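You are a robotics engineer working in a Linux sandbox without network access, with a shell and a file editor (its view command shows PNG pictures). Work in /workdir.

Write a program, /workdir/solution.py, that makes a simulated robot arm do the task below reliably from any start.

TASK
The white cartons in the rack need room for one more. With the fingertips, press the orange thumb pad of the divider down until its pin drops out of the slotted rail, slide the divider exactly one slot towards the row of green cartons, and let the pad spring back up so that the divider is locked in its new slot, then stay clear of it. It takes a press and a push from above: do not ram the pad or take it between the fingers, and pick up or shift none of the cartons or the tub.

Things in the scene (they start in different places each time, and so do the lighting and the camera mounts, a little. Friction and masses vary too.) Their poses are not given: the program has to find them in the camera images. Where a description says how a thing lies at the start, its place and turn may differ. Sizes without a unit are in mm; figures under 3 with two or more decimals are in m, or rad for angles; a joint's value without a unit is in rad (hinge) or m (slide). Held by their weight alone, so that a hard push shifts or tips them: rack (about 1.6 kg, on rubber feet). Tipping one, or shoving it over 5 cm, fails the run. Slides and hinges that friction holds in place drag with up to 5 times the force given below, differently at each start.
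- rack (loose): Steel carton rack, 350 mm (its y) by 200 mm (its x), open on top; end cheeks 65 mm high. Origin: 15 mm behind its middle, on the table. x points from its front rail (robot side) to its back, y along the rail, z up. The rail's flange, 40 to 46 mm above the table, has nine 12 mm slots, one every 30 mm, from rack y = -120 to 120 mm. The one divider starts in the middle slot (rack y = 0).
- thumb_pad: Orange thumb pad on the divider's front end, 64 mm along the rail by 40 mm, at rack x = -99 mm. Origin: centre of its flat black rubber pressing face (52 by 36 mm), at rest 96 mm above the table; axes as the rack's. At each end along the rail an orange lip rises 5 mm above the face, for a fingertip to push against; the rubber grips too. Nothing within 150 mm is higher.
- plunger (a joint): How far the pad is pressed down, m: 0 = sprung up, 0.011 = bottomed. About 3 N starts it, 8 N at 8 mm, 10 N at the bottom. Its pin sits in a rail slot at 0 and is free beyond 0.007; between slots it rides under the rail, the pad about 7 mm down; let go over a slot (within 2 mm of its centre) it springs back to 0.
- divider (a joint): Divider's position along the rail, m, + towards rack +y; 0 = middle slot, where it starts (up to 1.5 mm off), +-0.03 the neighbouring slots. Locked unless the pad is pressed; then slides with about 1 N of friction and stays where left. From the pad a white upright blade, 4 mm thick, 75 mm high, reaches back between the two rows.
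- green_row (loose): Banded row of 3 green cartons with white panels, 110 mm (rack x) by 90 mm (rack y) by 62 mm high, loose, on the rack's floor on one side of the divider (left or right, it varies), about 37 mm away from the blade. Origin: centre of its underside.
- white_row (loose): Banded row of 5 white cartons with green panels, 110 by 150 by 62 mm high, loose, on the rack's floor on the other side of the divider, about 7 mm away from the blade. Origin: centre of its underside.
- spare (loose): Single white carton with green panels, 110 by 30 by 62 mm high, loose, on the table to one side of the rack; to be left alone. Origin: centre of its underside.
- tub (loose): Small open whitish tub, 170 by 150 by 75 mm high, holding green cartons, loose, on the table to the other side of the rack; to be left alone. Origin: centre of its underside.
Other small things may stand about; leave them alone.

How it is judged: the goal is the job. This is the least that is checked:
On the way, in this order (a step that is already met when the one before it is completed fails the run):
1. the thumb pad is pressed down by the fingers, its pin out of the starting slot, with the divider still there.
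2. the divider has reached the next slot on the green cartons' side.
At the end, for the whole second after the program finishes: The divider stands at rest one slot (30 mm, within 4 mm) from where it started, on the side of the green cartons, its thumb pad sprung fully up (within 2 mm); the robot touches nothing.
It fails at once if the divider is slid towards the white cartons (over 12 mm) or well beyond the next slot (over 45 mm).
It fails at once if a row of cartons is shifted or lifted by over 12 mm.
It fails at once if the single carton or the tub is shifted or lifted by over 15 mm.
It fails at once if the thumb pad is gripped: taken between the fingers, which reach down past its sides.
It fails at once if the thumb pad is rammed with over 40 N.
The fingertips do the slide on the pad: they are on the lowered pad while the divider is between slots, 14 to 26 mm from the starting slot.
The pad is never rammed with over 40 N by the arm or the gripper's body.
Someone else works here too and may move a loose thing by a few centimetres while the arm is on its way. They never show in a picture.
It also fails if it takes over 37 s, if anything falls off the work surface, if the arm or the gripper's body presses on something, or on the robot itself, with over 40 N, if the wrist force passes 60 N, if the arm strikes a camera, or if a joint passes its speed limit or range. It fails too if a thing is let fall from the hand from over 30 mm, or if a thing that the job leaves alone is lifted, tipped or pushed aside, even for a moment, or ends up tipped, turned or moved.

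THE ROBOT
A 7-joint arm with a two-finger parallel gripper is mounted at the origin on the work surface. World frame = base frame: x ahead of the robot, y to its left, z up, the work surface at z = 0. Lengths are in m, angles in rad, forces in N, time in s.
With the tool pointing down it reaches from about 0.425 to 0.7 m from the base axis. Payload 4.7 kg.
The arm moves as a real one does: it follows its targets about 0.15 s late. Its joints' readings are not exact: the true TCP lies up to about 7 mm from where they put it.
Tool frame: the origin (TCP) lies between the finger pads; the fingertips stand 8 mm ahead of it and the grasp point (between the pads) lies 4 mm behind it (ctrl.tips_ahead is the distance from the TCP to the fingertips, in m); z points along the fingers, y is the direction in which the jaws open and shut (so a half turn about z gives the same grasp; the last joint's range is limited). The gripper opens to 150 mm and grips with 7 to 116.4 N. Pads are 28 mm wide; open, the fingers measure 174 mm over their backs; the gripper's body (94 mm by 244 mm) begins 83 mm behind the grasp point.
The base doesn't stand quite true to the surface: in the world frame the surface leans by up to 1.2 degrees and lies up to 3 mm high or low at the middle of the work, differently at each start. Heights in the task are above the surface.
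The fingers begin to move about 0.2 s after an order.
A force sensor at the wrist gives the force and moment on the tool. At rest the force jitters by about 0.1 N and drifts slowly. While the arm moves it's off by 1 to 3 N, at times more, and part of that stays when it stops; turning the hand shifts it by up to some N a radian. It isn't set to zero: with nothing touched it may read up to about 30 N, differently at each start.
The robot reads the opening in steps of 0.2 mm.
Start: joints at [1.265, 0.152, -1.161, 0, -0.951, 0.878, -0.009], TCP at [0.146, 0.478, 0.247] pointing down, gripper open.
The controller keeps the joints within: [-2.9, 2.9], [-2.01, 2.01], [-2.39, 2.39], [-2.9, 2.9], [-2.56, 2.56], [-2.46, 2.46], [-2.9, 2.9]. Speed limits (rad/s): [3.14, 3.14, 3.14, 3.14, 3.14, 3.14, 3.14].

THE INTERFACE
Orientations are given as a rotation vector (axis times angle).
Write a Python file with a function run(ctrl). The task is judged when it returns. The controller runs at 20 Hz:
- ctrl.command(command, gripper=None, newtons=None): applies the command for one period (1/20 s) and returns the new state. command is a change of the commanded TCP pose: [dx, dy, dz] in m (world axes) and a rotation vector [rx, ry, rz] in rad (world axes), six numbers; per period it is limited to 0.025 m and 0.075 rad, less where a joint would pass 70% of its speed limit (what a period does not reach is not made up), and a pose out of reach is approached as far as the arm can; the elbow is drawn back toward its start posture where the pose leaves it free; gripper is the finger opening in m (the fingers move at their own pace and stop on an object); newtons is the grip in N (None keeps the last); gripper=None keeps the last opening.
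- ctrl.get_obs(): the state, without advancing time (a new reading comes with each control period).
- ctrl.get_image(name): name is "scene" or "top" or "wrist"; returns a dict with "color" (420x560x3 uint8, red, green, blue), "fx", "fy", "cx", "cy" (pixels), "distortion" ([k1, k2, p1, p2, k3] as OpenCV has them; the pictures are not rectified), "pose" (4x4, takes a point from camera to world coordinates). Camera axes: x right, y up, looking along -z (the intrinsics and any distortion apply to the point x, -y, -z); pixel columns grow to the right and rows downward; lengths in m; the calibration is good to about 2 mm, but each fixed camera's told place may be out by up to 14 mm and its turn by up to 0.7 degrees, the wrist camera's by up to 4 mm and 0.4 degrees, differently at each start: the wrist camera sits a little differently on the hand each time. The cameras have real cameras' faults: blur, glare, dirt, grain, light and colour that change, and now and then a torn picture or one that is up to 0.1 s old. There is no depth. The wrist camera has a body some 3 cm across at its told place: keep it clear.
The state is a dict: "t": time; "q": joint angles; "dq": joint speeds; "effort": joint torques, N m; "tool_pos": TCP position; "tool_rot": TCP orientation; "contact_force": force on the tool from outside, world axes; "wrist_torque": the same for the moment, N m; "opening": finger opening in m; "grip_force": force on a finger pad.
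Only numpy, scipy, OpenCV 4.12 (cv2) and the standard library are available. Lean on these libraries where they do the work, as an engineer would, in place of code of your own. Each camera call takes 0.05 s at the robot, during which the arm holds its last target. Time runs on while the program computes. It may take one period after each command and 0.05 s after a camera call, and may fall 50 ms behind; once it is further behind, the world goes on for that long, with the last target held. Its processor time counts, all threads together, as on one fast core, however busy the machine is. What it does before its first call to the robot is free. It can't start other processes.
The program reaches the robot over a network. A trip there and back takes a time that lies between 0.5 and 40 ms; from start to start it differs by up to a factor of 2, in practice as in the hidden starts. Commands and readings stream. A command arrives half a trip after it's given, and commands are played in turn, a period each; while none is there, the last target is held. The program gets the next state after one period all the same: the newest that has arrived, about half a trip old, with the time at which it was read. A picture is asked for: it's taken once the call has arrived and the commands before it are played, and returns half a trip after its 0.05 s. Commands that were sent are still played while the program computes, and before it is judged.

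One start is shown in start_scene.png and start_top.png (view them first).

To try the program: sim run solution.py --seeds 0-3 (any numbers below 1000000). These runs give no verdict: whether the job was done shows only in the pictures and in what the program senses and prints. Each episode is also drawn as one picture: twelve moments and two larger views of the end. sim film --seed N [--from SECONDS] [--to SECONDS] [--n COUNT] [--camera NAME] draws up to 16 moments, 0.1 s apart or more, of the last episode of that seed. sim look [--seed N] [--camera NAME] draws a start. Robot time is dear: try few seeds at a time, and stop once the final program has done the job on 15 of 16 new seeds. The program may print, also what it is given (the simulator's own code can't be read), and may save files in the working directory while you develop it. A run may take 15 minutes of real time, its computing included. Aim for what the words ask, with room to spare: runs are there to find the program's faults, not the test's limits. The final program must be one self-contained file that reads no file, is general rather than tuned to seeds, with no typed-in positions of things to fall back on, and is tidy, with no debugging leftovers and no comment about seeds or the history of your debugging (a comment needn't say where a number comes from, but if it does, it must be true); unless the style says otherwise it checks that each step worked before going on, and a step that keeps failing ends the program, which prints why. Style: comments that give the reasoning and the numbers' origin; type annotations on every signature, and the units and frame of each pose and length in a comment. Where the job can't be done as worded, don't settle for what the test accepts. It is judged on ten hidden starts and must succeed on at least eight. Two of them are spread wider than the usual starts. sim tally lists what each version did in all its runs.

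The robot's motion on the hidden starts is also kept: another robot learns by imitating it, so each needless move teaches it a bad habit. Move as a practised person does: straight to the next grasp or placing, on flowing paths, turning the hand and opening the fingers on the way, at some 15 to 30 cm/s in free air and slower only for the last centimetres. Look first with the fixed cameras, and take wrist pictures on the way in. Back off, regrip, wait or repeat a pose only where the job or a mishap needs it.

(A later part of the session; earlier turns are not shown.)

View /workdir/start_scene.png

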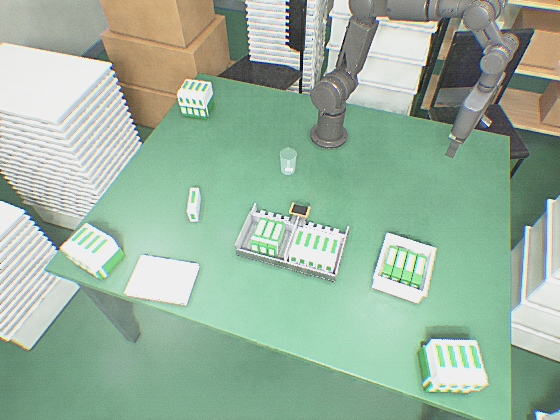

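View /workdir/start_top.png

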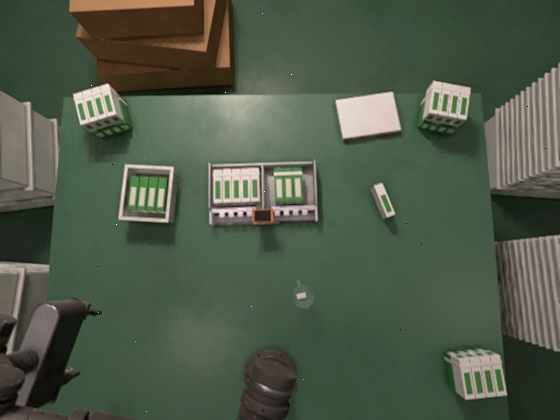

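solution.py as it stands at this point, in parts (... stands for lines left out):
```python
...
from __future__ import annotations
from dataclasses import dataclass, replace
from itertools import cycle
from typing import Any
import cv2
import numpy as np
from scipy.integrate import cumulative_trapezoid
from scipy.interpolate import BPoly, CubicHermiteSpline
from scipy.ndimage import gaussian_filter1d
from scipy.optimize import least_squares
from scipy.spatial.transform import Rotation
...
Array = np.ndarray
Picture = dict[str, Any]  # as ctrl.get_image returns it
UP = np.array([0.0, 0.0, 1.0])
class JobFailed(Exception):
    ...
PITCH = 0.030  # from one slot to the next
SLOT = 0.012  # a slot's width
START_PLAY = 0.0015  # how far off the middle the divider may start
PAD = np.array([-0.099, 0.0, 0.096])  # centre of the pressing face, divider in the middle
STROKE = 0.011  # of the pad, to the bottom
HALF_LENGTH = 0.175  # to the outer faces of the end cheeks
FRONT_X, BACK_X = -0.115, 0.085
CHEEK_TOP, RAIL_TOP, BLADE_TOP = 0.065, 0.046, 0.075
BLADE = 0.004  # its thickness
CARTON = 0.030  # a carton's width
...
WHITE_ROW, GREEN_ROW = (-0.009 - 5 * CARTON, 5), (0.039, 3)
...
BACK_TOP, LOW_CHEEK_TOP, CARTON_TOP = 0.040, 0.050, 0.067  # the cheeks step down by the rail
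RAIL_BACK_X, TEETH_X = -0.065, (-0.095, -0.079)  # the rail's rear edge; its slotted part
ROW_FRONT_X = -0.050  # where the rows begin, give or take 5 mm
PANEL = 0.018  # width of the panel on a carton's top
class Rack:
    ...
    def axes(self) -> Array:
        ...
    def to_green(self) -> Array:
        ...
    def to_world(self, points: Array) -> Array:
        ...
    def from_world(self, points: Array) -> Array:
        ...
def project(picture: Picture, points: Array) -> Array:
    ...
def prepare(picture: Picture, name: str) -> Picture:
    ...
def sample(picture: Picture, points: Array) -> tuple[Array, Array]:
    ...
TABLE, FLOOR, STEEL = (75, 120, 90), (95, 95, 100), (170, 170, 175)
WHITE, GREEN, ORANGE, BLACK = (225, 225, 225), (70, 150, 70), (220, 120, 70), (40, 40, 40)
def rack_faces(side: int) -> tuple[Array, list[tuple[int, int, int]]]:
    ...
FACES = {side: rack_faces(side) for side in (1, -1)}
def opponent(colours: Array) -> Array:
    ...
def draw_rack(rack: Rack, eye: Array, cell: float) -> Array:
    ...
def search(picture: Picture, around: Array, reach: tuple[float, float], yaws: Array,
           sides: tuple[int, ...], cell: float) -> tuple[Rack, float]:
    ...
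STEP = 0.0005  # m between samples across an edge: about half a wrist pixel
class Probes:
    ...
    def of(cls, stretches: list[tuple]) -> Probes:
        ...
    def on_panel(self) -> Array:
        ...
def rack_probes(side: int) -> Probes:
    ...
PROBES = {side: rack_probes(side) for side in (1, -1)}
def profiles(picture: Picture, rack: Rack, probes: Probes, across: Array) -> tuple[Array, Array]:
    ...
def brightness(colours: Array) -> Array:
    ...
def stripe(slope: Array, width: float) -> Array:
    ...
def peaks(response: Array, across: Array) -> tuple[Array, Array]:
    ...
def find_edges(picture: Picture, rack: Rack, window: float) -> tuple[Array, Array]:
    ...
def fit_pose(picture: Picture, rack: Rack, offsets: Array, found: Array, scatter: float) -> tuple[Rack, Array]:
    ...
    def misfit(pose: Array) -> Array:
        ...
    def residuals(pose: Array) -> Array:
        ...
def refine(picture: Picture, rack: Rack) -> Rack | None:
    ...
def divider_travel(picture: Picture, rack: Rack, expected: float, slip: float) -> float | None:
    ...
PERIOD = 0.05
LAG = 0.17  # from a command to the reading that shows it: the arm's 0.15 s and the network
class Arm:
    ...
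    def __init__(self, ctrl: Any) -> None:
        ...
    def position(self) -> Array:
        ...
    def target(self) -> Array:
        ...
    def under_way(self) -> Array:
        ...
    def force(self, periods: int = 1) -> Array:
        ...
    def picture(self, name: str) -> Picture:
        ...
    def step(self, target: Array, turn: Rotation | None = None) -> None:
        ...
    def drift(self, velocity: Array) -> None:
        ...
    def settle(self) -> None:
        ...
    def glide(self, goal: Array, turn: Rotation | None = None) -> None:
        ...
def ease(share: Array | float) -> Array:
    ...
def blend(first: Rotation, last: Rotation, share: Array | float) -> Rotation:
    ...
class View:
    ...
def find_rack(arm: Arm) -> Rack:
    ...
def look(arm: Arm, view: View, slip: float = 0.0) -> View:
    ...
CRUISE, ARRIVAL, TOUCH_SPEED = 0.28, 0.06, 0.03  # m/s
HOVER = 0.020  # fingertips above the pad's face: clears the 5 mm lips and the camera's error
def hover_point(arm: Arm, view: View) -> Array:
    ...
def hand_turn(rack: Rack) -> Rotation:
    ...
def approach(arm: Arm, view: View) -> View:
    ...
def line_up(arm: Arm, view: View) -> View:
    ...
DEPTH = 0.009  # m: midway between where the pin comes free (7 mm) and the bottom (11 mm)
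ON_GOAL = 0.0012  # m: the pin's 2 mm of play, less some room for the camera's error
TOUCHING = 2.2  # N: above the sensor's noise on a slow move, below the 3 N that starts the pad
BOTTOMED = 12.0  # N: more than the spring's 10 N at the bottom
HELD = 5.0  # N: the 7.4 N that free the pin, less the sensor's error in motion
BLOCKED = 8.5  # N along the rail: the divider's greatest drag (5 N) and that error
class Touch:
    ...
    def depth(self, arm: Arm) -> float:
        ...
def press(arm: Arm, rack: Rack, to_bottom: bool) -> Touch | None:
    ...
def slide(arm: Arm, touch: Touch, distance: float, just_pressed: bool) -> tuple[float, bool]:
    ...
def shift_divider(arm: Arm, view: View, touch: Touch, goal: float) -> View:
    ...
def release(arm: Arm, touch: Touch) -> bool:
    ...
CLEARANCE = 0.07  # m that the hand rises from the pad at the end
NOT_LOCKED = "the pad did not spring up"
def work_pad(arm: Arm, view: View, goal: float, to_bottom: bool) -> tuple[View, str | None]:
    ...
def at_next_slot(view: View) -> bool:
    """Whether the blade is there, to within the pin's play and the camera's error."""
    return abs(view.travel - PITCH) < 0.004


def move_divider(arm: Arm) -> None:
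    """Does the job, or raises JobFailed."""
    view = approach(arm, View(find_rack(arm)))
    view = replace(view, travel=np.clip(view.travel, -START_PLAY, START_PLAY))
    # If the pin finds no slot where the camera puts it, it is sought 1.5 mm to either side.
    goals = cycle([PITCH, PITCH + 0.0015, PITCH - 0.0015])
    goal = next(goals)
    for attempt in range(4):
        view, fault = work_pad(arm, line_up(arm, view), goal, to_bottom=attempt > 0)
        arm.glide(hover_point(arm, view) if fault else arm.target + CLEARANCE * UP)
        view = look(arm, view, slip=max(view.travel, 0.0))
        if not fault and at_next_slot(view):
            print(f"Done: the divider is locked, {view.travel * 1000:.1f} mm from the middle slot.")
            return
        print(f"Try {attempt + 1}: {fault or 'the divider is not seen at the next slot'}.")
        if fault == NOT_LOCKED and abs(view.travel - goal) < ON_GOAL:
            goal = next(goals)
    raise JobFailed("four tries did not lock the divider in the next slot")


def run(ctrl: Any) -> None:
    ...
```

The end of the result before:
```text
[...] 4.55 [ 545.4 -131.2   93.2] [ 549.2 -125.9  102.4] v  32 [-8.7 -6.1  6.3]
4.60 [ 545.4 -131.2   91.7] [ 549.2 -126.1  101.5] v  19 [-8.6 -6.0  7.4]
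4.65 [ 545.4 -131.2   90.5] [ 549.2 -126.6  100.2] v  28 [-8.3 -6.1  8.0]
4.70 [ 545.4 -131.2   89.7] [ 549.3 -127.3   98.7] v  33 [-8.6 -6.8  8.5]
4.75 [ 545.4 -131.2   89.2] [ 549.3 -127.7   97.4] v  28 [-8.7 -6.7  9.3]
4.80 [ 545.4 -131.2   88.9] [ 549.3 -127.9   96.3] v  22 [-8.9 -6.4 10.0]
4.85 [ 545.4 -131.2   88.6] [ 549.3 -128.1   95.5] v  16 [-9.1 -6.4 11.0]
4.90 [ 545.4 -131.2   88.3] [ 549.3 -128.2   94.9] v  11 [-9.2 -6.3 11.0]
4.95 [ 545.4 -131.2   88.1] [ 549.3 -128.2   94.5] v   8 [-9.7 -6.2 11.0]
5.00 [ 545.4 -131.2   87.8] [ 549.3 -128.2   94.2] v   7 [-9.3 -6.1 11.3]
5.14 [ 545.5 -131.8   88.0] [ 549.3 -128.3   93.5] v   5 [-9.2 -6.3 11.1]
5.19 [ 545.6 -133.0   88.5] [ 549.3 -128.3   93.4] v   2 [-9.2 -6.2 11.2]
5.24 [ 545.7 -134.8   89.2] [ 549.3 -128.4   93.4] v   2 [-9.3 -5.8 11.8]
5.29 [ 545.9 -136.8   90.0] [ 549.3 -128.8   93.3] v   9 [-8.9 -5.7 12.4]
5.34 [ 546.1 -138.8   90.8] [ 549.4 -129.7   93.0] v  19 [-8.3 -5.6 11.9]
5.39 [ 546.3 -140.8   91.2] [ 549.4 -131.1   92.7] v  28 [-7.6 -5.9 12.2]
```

```bash
cd /workdir; python3 - <<'E'
s=open('solution.py').read()
def rep(a,b):
    global s
    assert s.count(a)==1,a
    s=s.replace(a,b)
rep('''    # If the pin finds no slot where the camera puts it, it is sought 1.5 mm to either side.
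    goals = cycle([PITCH, PITCH + 0.0015, PITCH - 0.0015])''','''    # Half a millimetre short, since a divider that runs easily creeps on as the hand lifts.
    # If the pin finds no slot where the camera puts it, it is sought 1.5 mm to either side.
    goals = cycle(PITCH - 0.0005 + np.array([0.0, 0.0015, -0.0015]))''')
open('solution.py','w').write(s)
E
for d in -0.004 0.004; do cat solution.py dev/wrap.py - > dev/fe.py <<E
_sd=shift_divider; N=[0]
def shift_divider(arm,view,touch,goal):
    N[0]+=1; return _sd(arm,view,touch,goal+($d if N[0]==1 else 0))
E
sim run dev/fe.py --seeds $([ $d = 0.004 ] && echo 47 || echo 46) | grep -v drawn; done
```

```text
seed 46: ran (13.52 s, 0.12 s of it while the program computed)
  peaks (forces smoothed over 0.04 s; joint_speed as a share of its limit): {'wrist_N': 20.46, 'joint_speed': 0.2}
  printed:
    fixed [668.0 -48.0   0.0] 0 -1 t 0.18
     look 3.07 True [664.7 -37.1  -2.5] [-0.8  0.2  3.0] trav 0.1  hand [-13.7  34.1  72.9]
     look 3.70 True [663.8 -36.5  -3.0] [-0.5  0.5  3.2] trav -1.1  hand [ 2.7 -0.1 26.2]
    press top -2.4 depth 8.0 F [-2.4 -0.6  9.0]
     look 4.88 True [663.7 -36.5  -2.9] [-0.5  0.3  3.2] trav -1.0  hand [  2.9  -0.0 -10.7]
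    slide 26.5 -> 26.5 True Fz 8.3..10.2 drag 3.7/6.1 depth 8.7..10.4
     look 6.32 True [663.6 -36.4  -2.7] [-0.5  0.4  3.2] trav 25.2  hand [  2.9  -0.5 -11.3]
    release False 8:8.1 8:7.8 7:7.5 6:7.0 6:5.0 5:1.9 5:-2.2 2:-1.8 -1:0.1 -4:0.1 -7:0.4 side 2.3
     look 7.75 True [663.9 -36.3  -2.7] [-0.5  0.4  3.2] trav 25.2  hand [ 0.6  0.5 19.5]
    Try 1: the divider did not slide to the next slot.
    press top -1.9 depth 11.0 F [-3.4  0.7 14.4]
     look 9.08 True [663.7 -36.4  -2.8] [-0.5  0.3  3.2] trav 25.1  hand [  0.3   0.5 -12.8]
    slide 4.4 -> 4.3 True Fz 7.3..19.8 drag 3.2/3.7 depth 7.7..11.2
     look 10.47 True [663.7 -36.3  -2.7] [-0.5  0.4  3.2] trav 29.5  hand [ 0.3  0.5 -9.9]
    release True 7:7.3 7:7.2 6:6.3 5:6.4 5:5.4 3:5.0 2:4.1 1:2.9 -1:-1.0 -3:-1.1 -6:0.3 side 0.2
     look 12.20 True [664.4 -36.1  -2.5] [-0.5  0.4  3.2] trav 29.3  hand [-1.5 -3.3 84.3]
    Done: the divider is locked, 29.3 mm from the middle slot.
    log 29
1 run
seed 47: ran (9.47 s, 0.17 s of it while the program computed)
  peaks (forces smoothed over 0.04 s; joint_speed as a share of its limit): {'wrist_N': 12.7, 'joint_speed': 0.18}
  printed:
    fixed [710.0  54.0   0.0] -12 -1 t 0.33
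     look 2.98 True [695.9  63.6  -8.2] [ -1.6   2.0 -10.5] trav 3.9  hand [-24.0  24.3  79.6]
     look 3.62 True [695.1  64.8  -9.3] [ -0.9   1.1 -10.0] trav 1.0  hand [ 8.1 -0.7 31.2]
    press top 0.9 depth 8.2 F [-2.7 -0.0  8.5]
     look 4.81 True [695.6  65.0  -9.5] [ -0.9   1.0 -10.0] trav 1.1  hand [ 7.7 -0.9 -7.4]
    slide 32.4 -> 32.5 True Fz 8.3..10.3 drag 1.4/3.0 depth 8.9..9.9
     look 6.36 True [695.6  65.0  -9.6] [ -0.9   1.0 -10.1] trav 33.5  hand [ 7.8 -1.4 -7.8]
    release True 9:8.6 9:7.8 7:7.8 6:7.0 6:3.2 5:1.5 4:1.6 2:3.0 -1:1.9 -3:0.4 -4:-1.1 side -1.6
     look 8.16 True [695.4  64.3  -8.9] [ -1.0   0.9 -10.2] trav 31.2  hand [ 7.2 -9.7 86.6]
    Done: the divider is locked, 31.2 mm from the middle slot.
    log 30
1 run
```

```bash
cd /workdir; python3 - <<'E'
s=open('solution.py').read()
a='''    """Whether the blade is there, to within the pin's play and the camera's error."""
    return abs(view.travel - PITCH) < 0.004'''
assert a in s
s=s.replace(a,'''    """Whether the blade is there, to within the pin's play (2 mm) and the camera's error."""
    return abs(view.travel - PITCH) < 0.003''')
open('solution.py','w').write(s)
E
sed -n '/^def divider_travel/,$p' solution.py; awk 'length>120' solution.py; python3 -m pyflakes solution.py
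```

```text
def divider_travel(picture: Picture, rack: Rack, expected: float, slip: float) -> float | None:
    """How far (m) the blade stands from the middle slot towards the green row, if it shows.

    It is sought within 5 mm of `expected` (m), and up to `slip` m short of that.
    """
    # Not below -4 mm: further on, the white row's rim looks like a blade.
    lowest, highest = max(expected - slip - 0.005, -0.004), max(expected, 0.0) + 0.005
    margin = 12  # samples: room for half the blade and the smoothing
    across = np.arange(round(lowest / STEP) - margin, round(highest / STEP) + margin + 1) * STEP
    probes = Probes.of([((x, 0, BLADE_TOP), (0, rack.side, 0), 0.009, "blade") for x in np.linspace(-0.035, 0.065, 6)])
    colours, seen = profiles(picture, rack, probes, across)
    slope = gaussian_filter1d(np.log(brightness(colours)), 1.5, order=1)[seen.all(axis=1)]
    if len(slope) < 3:
        return None
    # Averaging the roots favours a stripe that runs the whole length over a short glint.
    response = np.sqrt(stripe(slope, BLADE)).mean(axis=0, keepdims=True) ** 2
    # A slip is believed only on twice the evidence, since making up for it means sliding on.
    response[:, across < expected - 0.005] /= 2
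    (middle,), (strength,) = peaks(response[:, margin:-margin], across[margin:-margin])
    if strength < 0.01:
        return None
    # The face towards the camera can be as bright as the top; only the far edge is clean.
    to_camera = np.sign(rack.from_world(picture["pose"][:3, 3])[1] * rack.side - middle)
    about_edge = np.abs(across - (middle - to_camera * BLADE / 2)) < 0.003
    (edge,), _ = peaks(to_camera * slope.mean(axis=0, keepdims=True)[:, about_edge], across[about_edge])
    return float(edge + to_camera * BLADE / 2)


# ------------------------------------------------------------------ the arm
PERIOD = 0.05
LAG = 0.17  # from a command to the reading that shows it: the arm's 0.15 s and the network


class Arm:
    """Steers the TCP, fingers shut, in the frame of the robot's own readings.

    The wrist camera's pose follows the same readings, so their error (up to 7 mm) cancels
    between the hand and whatever that camera has seen.
    """

    def __init__(self, ctrl: Any) -> None:
        self.ctrl = ctrl
        self.state = ctrl.get_obs()
        self.turn = Rotation.from_rotvec(self.state["tool_rot"])  # commanded, world frame
        self.times = [self.state["t"]] * 2
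        self.targets = [self.position] * 2  # m, world: the running sum of the commands
        self.forces = [np.array(self.state["contact_force"])]  # world frame, one per period
        self.offset = np.zeros(3)  # m, world: by how much the readings end up off the target

    @property
    def position(self) -> Array:
        """The TCP as last read (m, world)."""
        return np.array(self.state["tool_pos"], float)

    @property
    def target(self) -> Array:
        """The TCP as last commanded (m, world)."""
        return self.targets[-1]

    def under_way(self) -> Array:
        """The motion (m, world) that is commanded but does not show in the readings yet."""
        due = self.ctrl.get_obs()["t"] - LAG
        return self.target - [np.interp(due, self.times, axis) for axis in np.transpose(self.targets)]

    def force(self, periods: int = 1) -> Array:
        """Median of the last readings of the wrist force (world frame, not zeroed)."""
        return np.median(self.forces[-periods:], axis=0)

    def picture(self, name: str) -> Picture:
        """A picture from the named camera, ready for sampling."""
        picture = prepare(self.ctrl.get_image(name), name)
        self.state = self.ctrl.get_obs()
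        return picture

    def step(self, target: Array, turn: Rotation | None = None) -> None:
        """One period towards `target` (m, world) and, if given, `turn` (world frame)."""
        move = target - self.target
        twist = np.zeros(3) if turn is None else (turn * self.turn.inv()).as_rotvec()
        # Just inside the controller's limits, so that the sum of the commands stays true.
        move *= min(1.0, 0.0245 / max(np.linalg.norm(move), 1e-9))
        twist *= min(1.0, 0.07 / max(np.linalg.norm(twist), 1e-9))
        self.state = self.ctrl.command(np.r_[move, twist], gripper=0.0, newtons=20.0)
        self.turn = Rotation.from_rotvec(twist) * self.turn
        self.times.append(self.state["t"])
        self.targets.append(self.target + move)
        self.forces.append(np.array(self.state["contact_force"]))
        # Averaged over some 0.6 s, since LAG fits fast moves only roughly.
        self.offset = self.offset + 0.08 * (self.position + self.under_way() - self.target - self.offset)

    def drift(self, velocity: Array) -> None:
        """One period at `velocity` (m/s, world)."""
        self.step(self.target + velocity * PERIOD)

    def settle(self) -> None:
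        """Holds the target until the hand has caught up with it."""
        for _ in range(int(LAG / PERIOD) + 1):
            self.step(self.target)

    def glide(self, goal: Array, turn: Rotation | None = None) -> None:
        """Flows from the present motion to rest at `goal` (m, world) and `turn` (world frame)."""
        # A cubic peaks at 1.5 times its mean speed, so this stays below 0.3 m/s.
        periods = round((0.35 + np.linalg.norm(goal - self.target) / 0.2) / PERIOD)
        path = CubicHermiteSpline([0, periods], [self.target, goal], [self.target - self.targets[-2], np.zeros(3)])
        first_turn = self.turn
        for tick in range(1, periods + 1):
            self.step(path(tick), None if turn is None else blend(first_turn, turn, ease(tick / periods)))
        self.settle()


def ease(share: Array | float) -> Array:
    """Rises from 0 to 1 as `share` does, with no speed at either end."""
    return 0.5 - 0.5 * np.cos(np.pi * np.clip(share, 0.0, 1.0))


def blend(first: Rotation, last: Rotation, share: Array | float) -> Rotation:
    """The orientation `share` of the way from `first` to `last`."""
    return Rotation.from_rotvec(share * (last * first.inv()).as_rotvec()) * first


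# ------------------------------------------------------------------ looking
@dataclass(frozen=True)
class View:
    """What is known after a look."""

    rack: Rack
    travel: float = 0.0  # m: the divider, from the middle slot towards the green row
    fresh: bool = False  # whether the last wrist picture showed the rack
    side_sure: bool = False  # whether two looks in a row had the green row on the same side


def find_rack(arm: Arm) -> Rack:
    """A first estimate from the fixed cameras, good to 2 or 3 cm."""
    # The whole area ahead in which the arm could reach the pad (m, world).
    middle, reach = np.array([0.62, 0.0, 0.0]), (0.36, 0.60)
    yaws = np.radians(np.arange(-36, 37, 6))  # the front rail faces the robot
    previous = None
    for name in ("top", "scene") * 3:
        rack, score = search(arm.picture(name), middle, reach, yaws, (1, -1), 0.006)
        # The rack scores about 0.75, or 0.5 with the rows swapped. Glare can pull the true
        # match down that far as well; then the two cameras have to agree.
        if score > 0.6 or (previous is not None and previous.side == rack.side
                           and np.linalg.norm(previous.origin - rack.origin) < 0.05):
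            return rack
        previous = rack
    raise JobFailed("the fixed cameras do not show the rack")


def look(arm: Arm, view: View, slip: float = 0.0) -> View:
    """`view` brought up to date by a wrist picture; what does not show is kept as it was.

    The rack may have been moved by some 9 cm, and the divider may be `slip` m short of
    where the view has it.
    """
    picture = arm.picture("wrist")
    yaws = view.rack.angles[2] + np.radians([-10, -5, 0, 5, 10])
    sides = (view.rack.side,) if view.side_sure else (1, -1)
    coarse, score = search(picture, view.rack.origin, (0.24, 0.29), yaws, sides, 0.006)
    rack = refine(picture, coarse)
    if rack is None:
        # Motion blur can spoil the edges. A clear coarse match (a wrong one scores up to 0.4)
        # still beats the fixed cameras' estimate, though not an earlier fine one.
        if score > 0.45 and not view.fresh:
            return View(coarse, view.travel, False, coarse.side == view.rack.side)
        return replace(view, fresh=False)
    travel = divider_travel(picture, rack, view.travel, slip)
    return View(rack, view.travel if travel is None else travel, True, rack.side == view.rack.side)


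# ------------------------------------------------------------------ the way in
CRUISE, ARRIVAL, TOUCH_SPEED = 0.28, 0.06, 0.03  # m/s
HOVER = 0.020  # fingertips above the pad's face: clears the 5 mm lips and the camera's error


def hover_point(arm: Arm, view: View) -> Array:
    """The target (m, world) that puts the fingertips just above the pad."""
    local = PAD + [0.0, view.rack.side * view.travel, HOVER + arm.ctrl.tips_ahead]
    return view.rack.to_world(local) - arm.offset


def hand_turn(rack: Rack) -> Rotation:
    """Fingers down, jaws along the rail, and the camera (on the tool's -x side) over the cartons."""
    return Rotation.from_euler("yz", [np.pi, rack.angles[2]])


def approach(arm: Arm, view: View) -> View:
    """One sweep from the start to just above the pad, bent by wrist pictures on the way."""
    start, first_turn, goal = arm.target, arm.turn, hover_point(arm, view)
    # The curve keeps its height at first, bows out so as not to cut inside the arm's
    # reach, and ends going straight down.
    bow = (start + goal)[:2] / np.linalg.norm((start + goal)[:2])
    bow *= (np.linalg.norm(start[:2]) + np.linalg.norm(goal[:2])) / 2
    controls = np.array([start, [*bow, start[2]], goal + 0.09 * UP, goal])
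    curve = BPoly(controls[:, None], [0, 1])(np.linspace(0, 1, 200))
    arc = np.r_[0, np.cumsum(np.linalg.norm(np.diff(curve, axis=0), axis=1))]
    rise, fall = 0.6, 1.5  # s; the slow braking keeps the wrist from swinging in its play
    duration = (arc[-1] + CRUISE * rise / 2 + (CRUISE - ARRIVAL) * fall / 2) / CRUISE
    clock = np.linspace(0, duration, 200)
    speed = CRUISE * ease(clock / rise) - (CRUISE - ARRIVAL) * ease((clock - duration) / fall + 1)
    covered = cumulative_trapezoid(speed, clock, initial=0)

    # A picture holds the target, which would jerk the hand at full speed, so the first comes
    # well into the braking. The second comes as late as it can, in case the rack is moved.
    looks = [duration - 0.7, duration - 0.05]
    shift = np.zeros((2, 3))  # m, world: the goal's correction, smoothed once and twice
    aim, began = hand_turn(view.rack), arm.ctrl.get_obs()["t"]
    while looks:
        now = arm.ctrl.get_obs()["t"] - began + PERIOD
        looking = now >= looks[0]
        # The hold lasts about 0.08 s: half of that is made up beforehand.
        distance = np.interp(now + 0.04 * looking, clock, covered)
        shift[0] += 0.35 * (hover_point(arm, view) - goal - shift[0])
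        shift[1] += 0.35 * (shift[0] - shift[1])
        aim = blend(aim, hand_turn(view.rack), 0.3)
        arm.step(np.array([np.interp(distance, arc, axis) for axis in curve.T]) + shift[1],
                 blend(first_turn, aim, ease(now / (duration - 0.9))))
        if looking:
            looks.pop(0)
            view = look(arm, replace(view, travel=0.0))
    return view


def line_up(arm: Arm, view: View) -> View:
    """Makes sure that the fingertips are over the pad; moves only if they are not."""
    for attempt in range(6):
        miss = view.rack.axes.T @ (hover_point(arm, view) - arm.target)
        # This keeps the shut fingertips (28 by 24 mm) on the face (36 by 52 mm), off the lips.
        over_pad = abs(miss[0]) < 0.006 and abs(miss[1]) < 0.007 and miss[2] > -0.015
        if over_pad and view.fresh and view.side_sure:
            return view
        # If the rack keeps failing to show, a higher view shows it in another light.
        higher = 0.06 if attempt >= 2 and not view.fresh else 0.0
        arm.glide(hover_point(arm, view) + higher * UP, hand_turn(view.rack))
        view = look(arm, view)
    raise JobFailed("the wrist camera does not show the rack steadily enough to find the pad")


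# ------------------------------------------------------------------ on the pad
DEPTH = 0.009  # m: midway between where the pin comes free (7 mm) and the bottom (11 mm)
ON_GOAL = 0.0012  # m: the pin's 2 mm of play, less some room for the camera's error
TOUCHING = 2.2  # N: above the sensor's noise on a slow move, below the 3 N that starts the pad
BOTTOMED = 12.0  # N: more than the spring's 10 N at the bottom
HELD = 5.0  # N: the 7.4 N that free the pin, less the sensor's error in motion
BLOCKED = 8.5  # N along the rail: the divider's greatest drag (5 N) and that error


@dataclass(frozen=True)
class Touch:
    """The fingertips' hold on the pad."""

    rack: Rack
    top: float  # m, rack z of the TCP when the fingertips touch the sprung-up pad
    zero: Array  # the wrist force with nothing touched, world frame
    offset: Array  # m, world: the arm's offset before any sideways load

    def depth(self, arm: Arm) -> float:
        """How far (m) the fingertips are below the sprung-up face."""
        return self.top - self.rack.from_world(arm.position)[2]


def press(arm: Arm, rack: Rack, to_bottom: bool) -> Touch | None:
    """Goes down onto the pad until its pin is free; None if no pad is felt.

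    The depth is reckoned from the first touch or, with `to_bottom`, from the pad's stop,
    which also works when the pad is held down between two slots.
    """
    expected = PAD[2] + arm.ctrl.tips_ahead  # m, rack z of the TCP at the touch
    untouched = arm.forces[-3:]
    top = None
    for _ in range(120):
        zero = np.median(untouched[-9:], axis=0)
        push = (arm.force() - zero)[2]
        height = rack.from_world(arm.position)[2]
        heading_for = height + arm.under_way()[2]
        if push < TOUCHING:
            top = None  # an earlier rise was noise
            untouched.append(arm.force())
        elif top is None:
            top = height
        if (arm.force(2) - zero)[2] > BOTTOMED:
            return Touch(rack, height + STROKE, zero, arm.offset)
        if height < expected - STROKE - 0.009:  # any lower, and the blade's top is next
            break
        if top is None:
            # Slows to the touching speed 8 mm above where the face should be.
            speed = np.clip(TOUCH_SPEED + 6 * (heading_for - expected - 0.008), TOUCH_SPEED, ARRIVAL)
        elif to_bottom:
            speed = 0.010
        elif top - height > DEPTH - 0.001 and push > 6.5:  # the spring gives 8 N there
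            return Touch(rack, top, zero, arm.offset)
        else:
            speed = np.clip(8 * (DEPTH - (top - heading_for)), 0.005, TOUCH_SPEED)
        arm.drift(-speed * UP)
    return None


def slide(arm: Arm, touch: Touch, distance: float, just_pressed: bool) -> tuple[float, bool]:
    """Moves the pressed pad by `distance` (m, towards the green row), holding its depth.

    Returns how far the hand went (m, likewise) and whether the pad let it.
    """
    way = touch.rack.to_green * np.sign(distance)
    start, free = arm.position, False
    # After the press, moving towards or away from the base reverses the shoulder or the elbow.
    # While that joint crosses its play, the hand dips by about 1.3 times that motion, up to
    # 4 to 6 mm in all (seen in the readings). Most of this is lifted out as it arises.
    dip_rate = 1.3 * abs(way[:2] @ start[:2]) / np.linalg.norm(start[:2])
    dip_left = 0.0035 if just_pressed else 0.0
    for tick in range(100):
        force = arm.force(3) - touch.zero
        to_go = abs(distance) - (arm.position + arm.under_way() - start) @ way
        # With the pin caught, pushing on would drag the whole rack.
        free = force[2] > HELD and -force @ way < BLOCKED
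        if to_go < 0.0003 or not free:
            break
        speed = min(0.012 * (tick + 1), 0.04, 0.004 + 4.5 * to_go)
        lift = min(dip_rate * speed, dip_left / PERIOD)
        dip_left -= lift * PERIOD
        # The rest is left to feedback, with a gain (3/s) that the arm's lag allows.
        lift += np.clip(3 * (touch.depth(arm) - DEPTH) + 0.002 * max(force[2] - BOTTOMED, 0), -0.008, 0.012)
        arm.drift(speed * way + lift * UP)
    if not free:
        arm.step(arm.target - arm.under_way())  # takes back the push that is still to come
    arm.settle()
    return (arm.position - start) @ touch.rack.to_green, free


def shift_divider(arm: Arm, view: View, touch: Touch, goal: float) -> View:
    """Slides the pressed pad until the blade is seen at travel `goal` (m), or will not go on."""
    for stroke in range(3):  # more than one only if the fingertips slip
        moved, free = slide(arm, touch, goal - view.travel, just_pressed=stroke == 0)
        view = look(arm, replace(view, travel=view.travel + moved), slip=max(moved, 0.0))
        if abs(view.travel - goal) < ON_GOAL or not free:
            break
    return view


def release(arm: Arm, touch: Touch) -> bool:
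    """Lets the pad up and leaves it; True if it followed the fingertips all the way up."""
    # The slide has left the target ahead of the hand by half the joints' play. On the way up
    # that would nudge the divider on, and then flick the fingertips into the lip. Taking back
    # most of this lead unloads the pad without pulling it the other way.
    along = touch.rack.to_green
    lead = 0.8 * (arm.target + touch.offset - arm.position) @ along
    pushed, clear = [], []  # upward forces in the top half of the stroke, and above it
    for tick in range(60):
        back = np.clip(lead / PERIOD, -0.03, 0.03)
        lead -= back * PERIOD
        arm.drift(min(0.015 * (tick + 1), TOUCH_SPEED) * UP - back * along)
        depth = touch.depth(arm)
        if 0.0005 < depth < 0.0045:
            pushed.append(arm.force()[2])
        elif depth < -0.0015:
            clear.append(arm.force()[2])
        if len(clear) == 2:
            arm.offset = touch.offset  # what was learnt under load does not hold in free air
            # A pad that rises pushes with 3 to 6 N here; one under the rail stays 7 mm down.
            return bool(pushed) and np.median(pushed) - max(np.mean(clear), touch.zero[2]) > 2.0
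    raise JobFailed("the hand does not come off the pad")


# ------------------------------------------------------------------ the job
CLEARANCE = 0.07  # m that the hand rises from the pad at the end
NOT_LOCKED = "the pad did not spring up"


def work_pad(arm: Arm, view: View, goal: float, to_bottom: bool) -> tuple[View, str | None]:
    """Presses, slides to travel `goal` (m) and lets go; returns what went wrong, if anything."""
    touch = press(arm, view.rack, to_bottom)
    if touch is None:
        return view, "no pad was felt under the fingertips"
    view = look(arm, view)  # while the press settles
    off_centre = view.rack.from_world(arm.position) - PAD - [0, view.rack.side * view.travel, 0]
    if np.abs(off_centre[:2]).max() > 0.014:  # the fingertips would be on a lip or the edge
        release(arm, touch)
        return view, "the rack was moved as the hand came down"
    view = shift_divider(arm, view, touch, goal)
    sprung = release(arm, touch)
    if not at_next_slot(view):
        return view, "the divider did not slide to the next slot"
    return view, None if sprung else NOT_LOCKED


def at_next_slot(view: View) -> bool:
    """Whether the blade is there, to within the pin's play (2 mm) and the camera's error."""
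    return abs(view.travel - PITCH) < 0.003


def move_divider(arm: Arm) -> None:
    """Does the job, or raises JobFailed."""
    view = approach(arm, View(find_rack(arm)))
    view = replace(view, travel=np.clip(view.travel, -START_PLAY, START_PLAY))
    # Half a millimetre short, since a divider that runs easily creeps on as the hand lifts.
    # If the pin finds no slot where the camera puts it, it is sought 1.5 mm to either side.
    goals = cycle(PITCH - 0.0005 + np.array([0.0, 0.0015, -0.0015]))
    goal = next(goals)
    for attempt in range(4):
        view, fault = work_pad(arm, line_up(arm, view), goal, to_bottom=attempt > 0)
        arm.glide(hover_point(arm, view) if fault else arm.target + CLEARANCE * UP)
        view = look(arm, view, slip=max(view.travel, 0.0))
        if not fault and at_next_slot(view):
            print(f"Done: the divider is locked, {view.travel * 1000:.1f} mm from the middle slot.")
            return
        print(f"Try {attempt + 1}: {fault or 'the divider is not seen at the next slot'}.")
        if fault == NOT_LOCKED and abs(view.travel - goal) < ON_GOAL:
            goal = next(goals)
    raise JobFailed("four tries did not lock the divider in the next slot")


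def run(ctrl: Any) -> None:
    """Entry point."""
    arm = Arm(ctrl)
    try:
        move_divider(arm)
    except JobFailed as failure:
        print(f"Stopped: {failure}.")
```

```bash
cd /workdir; sed -i 's/^PERIOD = 0.05$/PERIOD = 0.05  # s/; s/^LAG = 0.17  # from/LAG = 0.17  # s from/; s/^HOVER = 0.020  # fingertips above the pad.s face:/HOVER = 0.020  # m from the face up to the fingertips:/; s/# whether the last wrist picture showed the rack/# whether the last wrist picture gave a fine fit/' solution.py; sim run solution.py --seeds 1000-1007
```

```text
seed 1000: ran (9.47 s, 0.17 s of it while the program computed)
  peaks (forces smoothed over 0.04 s; joint_speed as a share of its limit): {'wrist_N': 12.24, 'joint_speed': 0.22}
  printed:
    Done: the divider is locked, 29.6 mm from the middle slot.
seed 1001: ran (9.44 s, 0.1 s of it while the program computed)
  peaks (forces smoothed over 0.04 s; joint_speed as a share of its limit): {'wrist_N': 10.9, 'joint_speed': 0.22}
  printed:
    Done: the divider is locked, 29.5 mm from the middle slot.
seed 1002: ran (9.09 s, 0.13 s of it while the program computed)
  peaks (forces smoothed over 0.04 s; joint_speed as a share of its limit): {'wrist_N': 13.4, 'joint_speed': 0.21}
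  printed:
    Done: the divider is locked, 30.3 mm from the middle slot.
seed 1003: ran (9.26 s, 0.11 s of it while the program computed)
  peaks (forces smoothed over 0.04 s; joint_speed as a share of its limit): {'wrist_N': 13.95, 'joint_speed': 0.21}
  printed:
    Done: the divider is locked, 29.4 mm from the middle slot.
seed 1004: ran (9.76 s, 0.1 s of it while the program computed)
  peaks (forces smoothed over 0.04 s; joint_speed as a share of its limit): {'wrist_N': 11.77, 'joint_speed': 0.2}
  printed:
    Done: the divider is locked, 30.0 mm from the middle slot.
seed 1005: ran (9.51 s, 0.15 s of it while the program computed)
  peaks (forces smoothed over 0.04 s; joint_speed as a share of its limit): {'wrist_N': 12.98, 'joint_speed': 0.19}
  printed:
    Done: the divider is locked, 30.1 mm from the middle slot.
seed 1006: ran (8.92 s, 0.09 s of it while the program computed)
  peaks (forces smoothed over 0.04 s; joint_speed as a share of its limit): {'wrist_N': 12.0, 'joint_speed': 0.19}
  printed:
    Done: the divider is locked, 29.6 mm from the middle slot.
seed 1007: ran (9.23 s)
  peaks (forces smoothed over 0.04 s; joint_speed as a share of its limit): {'wrist_N': 10.62, 'joint_speed': 0.21}
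  printed:
    Done: the divider is locked, 29.7 mm from the middle slot.
seed 1000 drawn, picture: /workdir/pics/film_41_1000.png
seed 1001 drawn, picture: /workdir/pics/film_41_1001.png
seed 1002 drawn, picture: /workdir/pics/film_41_1002.png
seed 1003 drawn, picture: /workdir/pics/film_41_1003.png
seed 1004 drawn, picture: /workdir/pics/film_41_1004.png
seed 1005 drawn, picture: /workdir/pics/film_41_1005.png
seed 1006 drawn, picture: /workdir/pics/film_41_1006.png
seed 1007 drawn, picture: /workdir/pics/film_41_1007.png
8 run
```

```bash
cd /workdir; sim run solution.py --seeds 1008-1015 | grep -v drawn; python3 -c "
import cv2,glob,numpy as np
ims=[]
for s in range(1000,1016):
    a=cv2.imread(sorted(glob.glob(f'pics/film_*_{s}.png'))[-1])[675:]
    w=a[60:290,130:490].copy(); t=cv2.resize(a[60:360,660:1140],(368,230)); cv2.putText(w,str(s),(3,18),0,.6,(0,255,255),2); ims.append(np.hstack([w,t]))
cv2.imwrite('dev/a.png',np.vstack([np.hstack(ims[i*2:i*2+2]) for i in range(8)]))"; sim tally | tail -8
```

View /workdir/dev/a.png

```text
seed 1008: ran (8.74 s, 0.07 s of it while the program computed)
  peaks (forces smoothed over 0.04 s; joint_speed as a share of its limit): {'wrist_N': 10.59, 'joint_speed': 0.19}
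  printed:
    Done: the divider is locked, 29.2 mm from the middle slot.
seed 1009: ran (9.07 s, 0.08 s of it while the program computed)
  peaks (forces smoothed over 0.04 s; joint_speed as a share of its limit): {'wrist_N': 12.31, 'joint_speed': 0.21}
  printed:
    Done: the divider is locked, 29.7 mm from the middle slot.
seed 1010: ran (9.17 s, 0.06 s of it while the program computed)
  peaks (forces smoothed over 0.04 s; joint_speed as a share of its limit): {'wrist_N': 10.18, 'joint_speed': 0.22}
  printed:
    Done: the divider is locked, 30.1 mm from the middle slot.
seed 1011: ran (9.6 s, 0.08 s of it while the program computed)
  peaks (forces smoothed over 0.04 s; joint_speed as a share of its limit): {'wrist_N': 12.53, 'joint_speed': 0.21}
  printed:
    Done: the divider is locked, 29.8 mm from the middle slot.
seed 1012: ran (9.67 s, 0.05 s of it while the program computed)
  peaks (forces smoothed over 0.04 s; joint_speed as a share of its limit): {'wrist_N': 11.19, 'joint_speed': 0.19}
  printed:
    Done: the divider is locked, 29.5 mm from the middle slot.
seed 1013: ran (9.12 s, 0.07 s of it while the program computed)
  peaks (forces smoothed over 0.04 s; joint_speed as a share of its limit): {'wrist_N': 12.58, 'joint_speed': 0.21}
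  printed:
    Done: the divider is locked, 29.5 mm from the middle slot.
seed 1014: ran (9.14 s, 0.06 s of it while the program computed)
  peaks (forces smoothed over 0.04 s; joint_speed as a share of its limit): {'wrist_N': 12.79, 'joint_speed': 0.22}
  printed:
    Done: the divider is locked, 29.9 mm from the middle slot.
seed 1015: ran (8.93 s, 0.08 s of it while the program computed)
  peaks (forces smoothed over 0.04 s; joint_speed as a share of its limit): {'wrist_N': 11.04, 'joint_speed': 0.19}
  printed:
    Done: the divider is locked, 30.3 mm from the middle slot.
8 run
version 10, dev/fd.py: 1 runs, on seeds 33; peak wrist force 23 N, highest fall 0 mm, largest shift of a thing to be left alone 0 mm
version 11, dev/fa.py: 1 runs, on seeds 34; peak wrist force 22 N, highest fall 0 mm, largest shift of a thing to be left alone 0 mm
version 12, dev/fc.py: 1 runs, on seeds 32; peak wrist force 26 N, highest fall 0 mm, largest shift of a thing to be left alone 0 mm
version 13, dev/exp.py: 6 runs, on seeds 40-45; peak wrist force 22 N, highest fall 0 mm, largest shift of a thing to be left alone 0 mm
version 14, dev/exp.py: 4 runs, on seeds 17,19,42,45; peak wrist force 12 N, highest fall 0 mm, largest shift of a thing to be left alone 0 mm
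version 15, dev/fe.py: 1 runs, on seeds 46; peak wrist force 20 N, highest fall 0 mm, largest shift of a thing to be left alone 0 mm
version 16, dev/fe.py: 1 runs, on seeds 47; peak wrist force 13 N, highest fall 0 mm, largest shift of a thing to be left alone 0 mm
version 17, solution.py as it stands: 16 runs, on seeds 1000-1015; peak wrist force 14 N, highest fall 0 mm, largest shift of a thing to be left alone 0 mm
```

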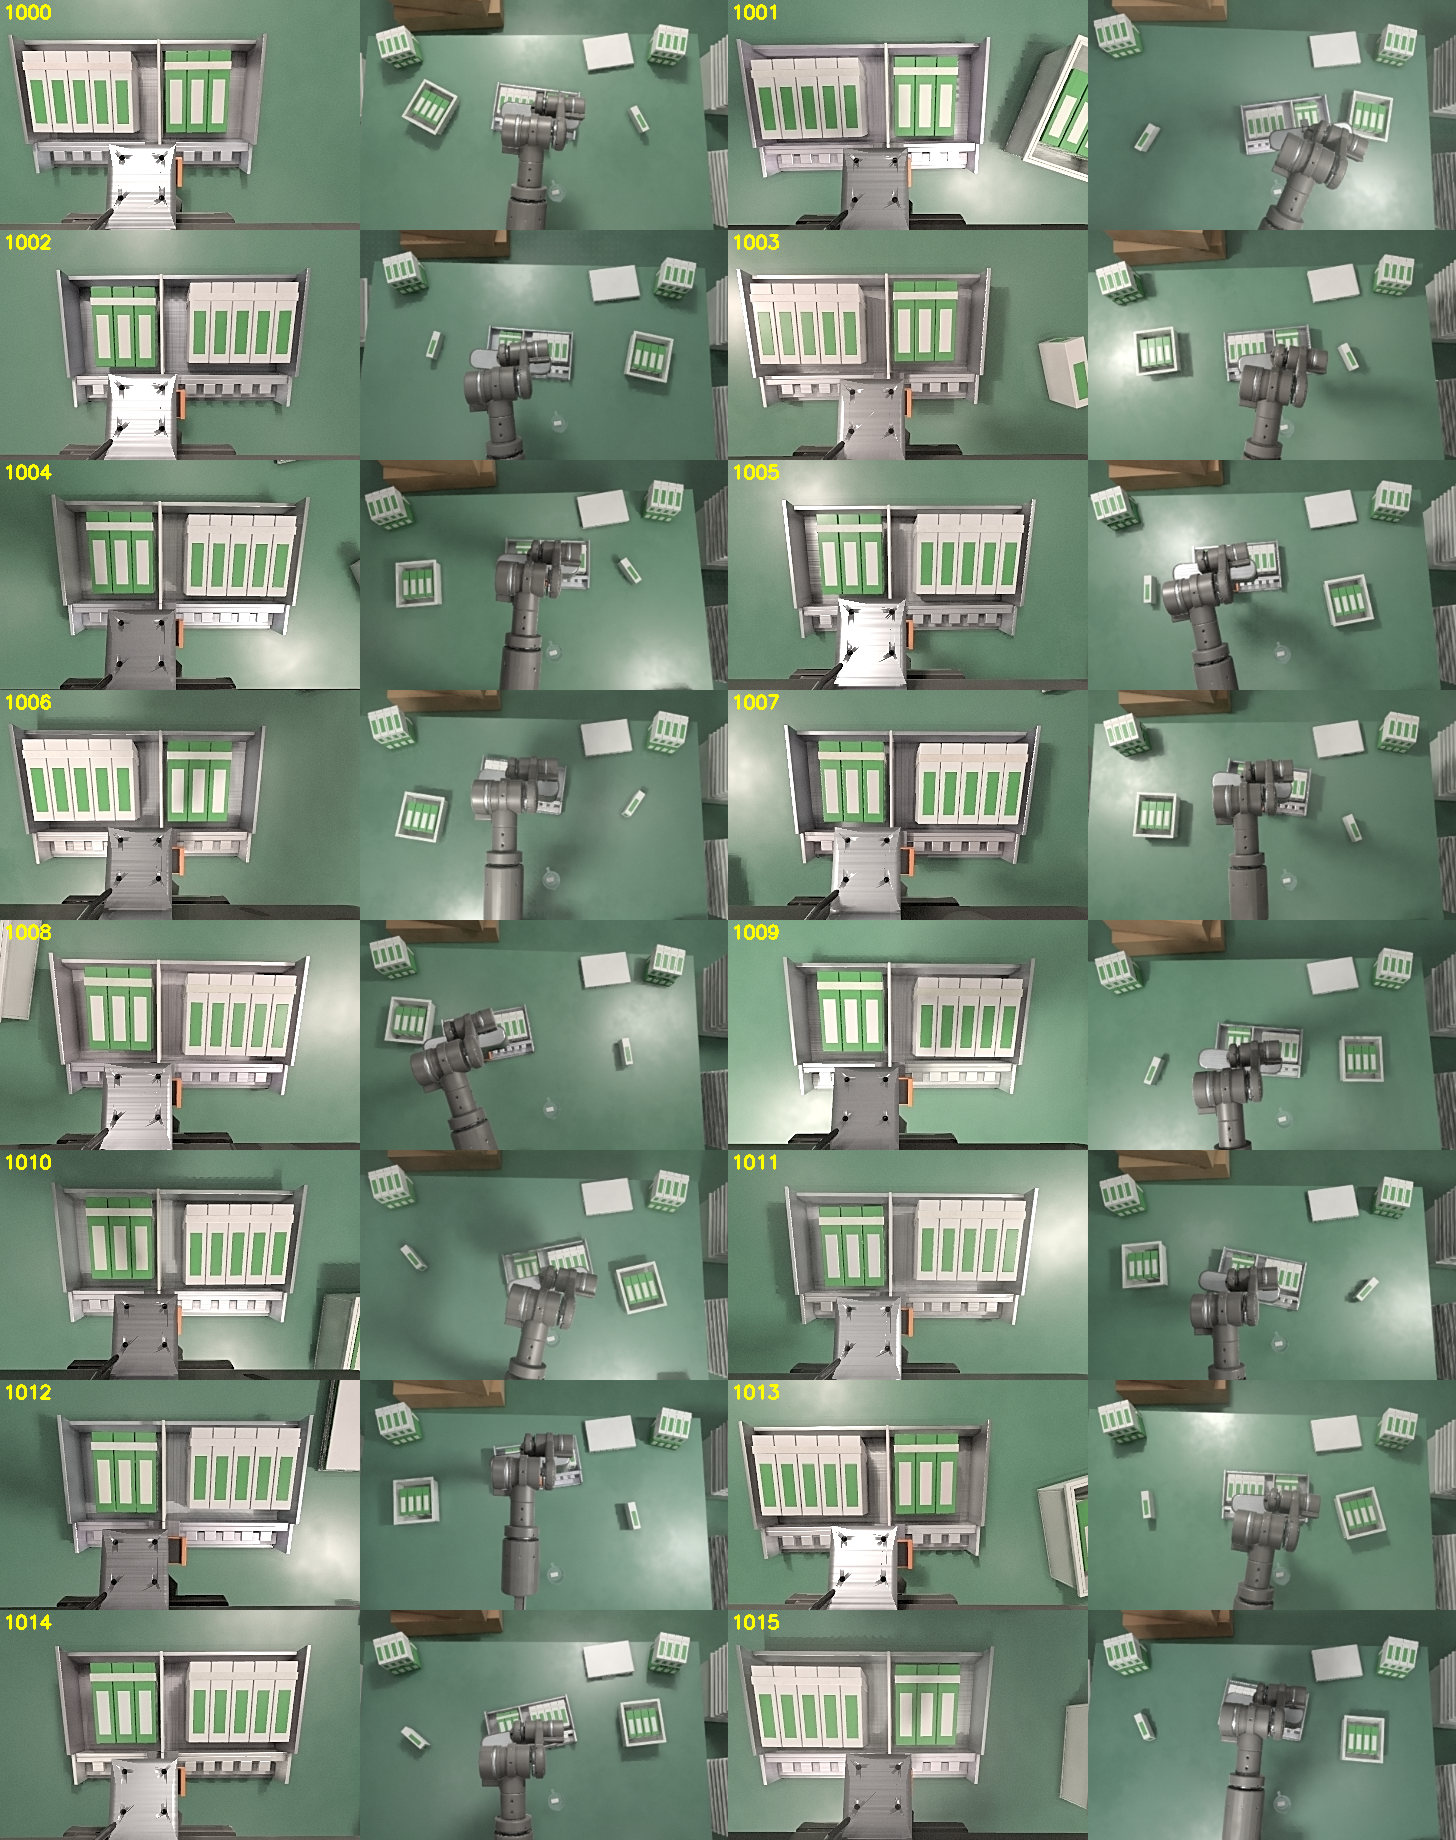

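```bash
cd /workdir; sim tally; grep -n -i "seed\|dbg\|open(\|pickle" solution.py; wc -l solution.py
```

```text
versions 1-5: 11 runs
version 6, dev/exp.py: 4 runs, on seeds 5-6,19,23; peak wrist force 13 N, highest fall 0 mm, largest shift of a thing to be left alone 0 mm
version 7, dev/fa.py: 1 runs, on seeds 30; peak wrist force 10 N, highest fall 0 mm, largest shift of a thing to be left alone 0 mm
version 8, dev/fb.py: 1 runs, on seeds 31; peak wrist force 10 N, highest fall 0 mm, largest shift of a thing to be left alone 0 mm
version 9, dev/fc.py: 1 runs, on seeds 32; peak wrist force 25 N, highest fall 0 mm, largest shift of a thing to be left alone 7 mm
version 10, dev/fd.py: 1 runs, on seeds 33; peak wrist force 23 N, highest fall 0 mm, largest shift of a thing to be left alone 0 mm
version 11, dev/fa.py: 1 runs, on seeds 34; peak wrist force 22 N, highest fall 0 mm, largest shift of a thing to be left alone 0 mm
version 12, dev/fc.py: 1 runs, on seeds 32; peak wrist force 26 N, highest fall 0 mm, largest shift of a thing to be left alone 0 mm
version 13, dev/exp.py: 6 runs, on seeds 40-45; peak wrist force 22 N, highest fall 0 mm, largest shift of a thing to be left alone 0 mm
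version 14, dev/exp.py: 4 runs, on seeds 17,19,42,45; peak wrist force 12 N, highest fall 0 mm, largest shift of a thing to be left alone 0 mm
version 15, dev/fe.py: 1 runs, on seeds 46; peak wrist force 20 N, highest fall 0 mm, largest shift of a thing to be left alone 0 mm
version 16, dev/fe.py: 1 runs, on seeds 47; peak wrist force 13 N, highest fall 0 mm, largest shift of a thing to be left alone 0 mm
version 17, solution.py as it stands: 16 runs, on seeds 1000-1015; peak wrist force 14 N, highest fall 0 mm, largest shift of a thing to be left alone 0 mm
761 solution.py
```

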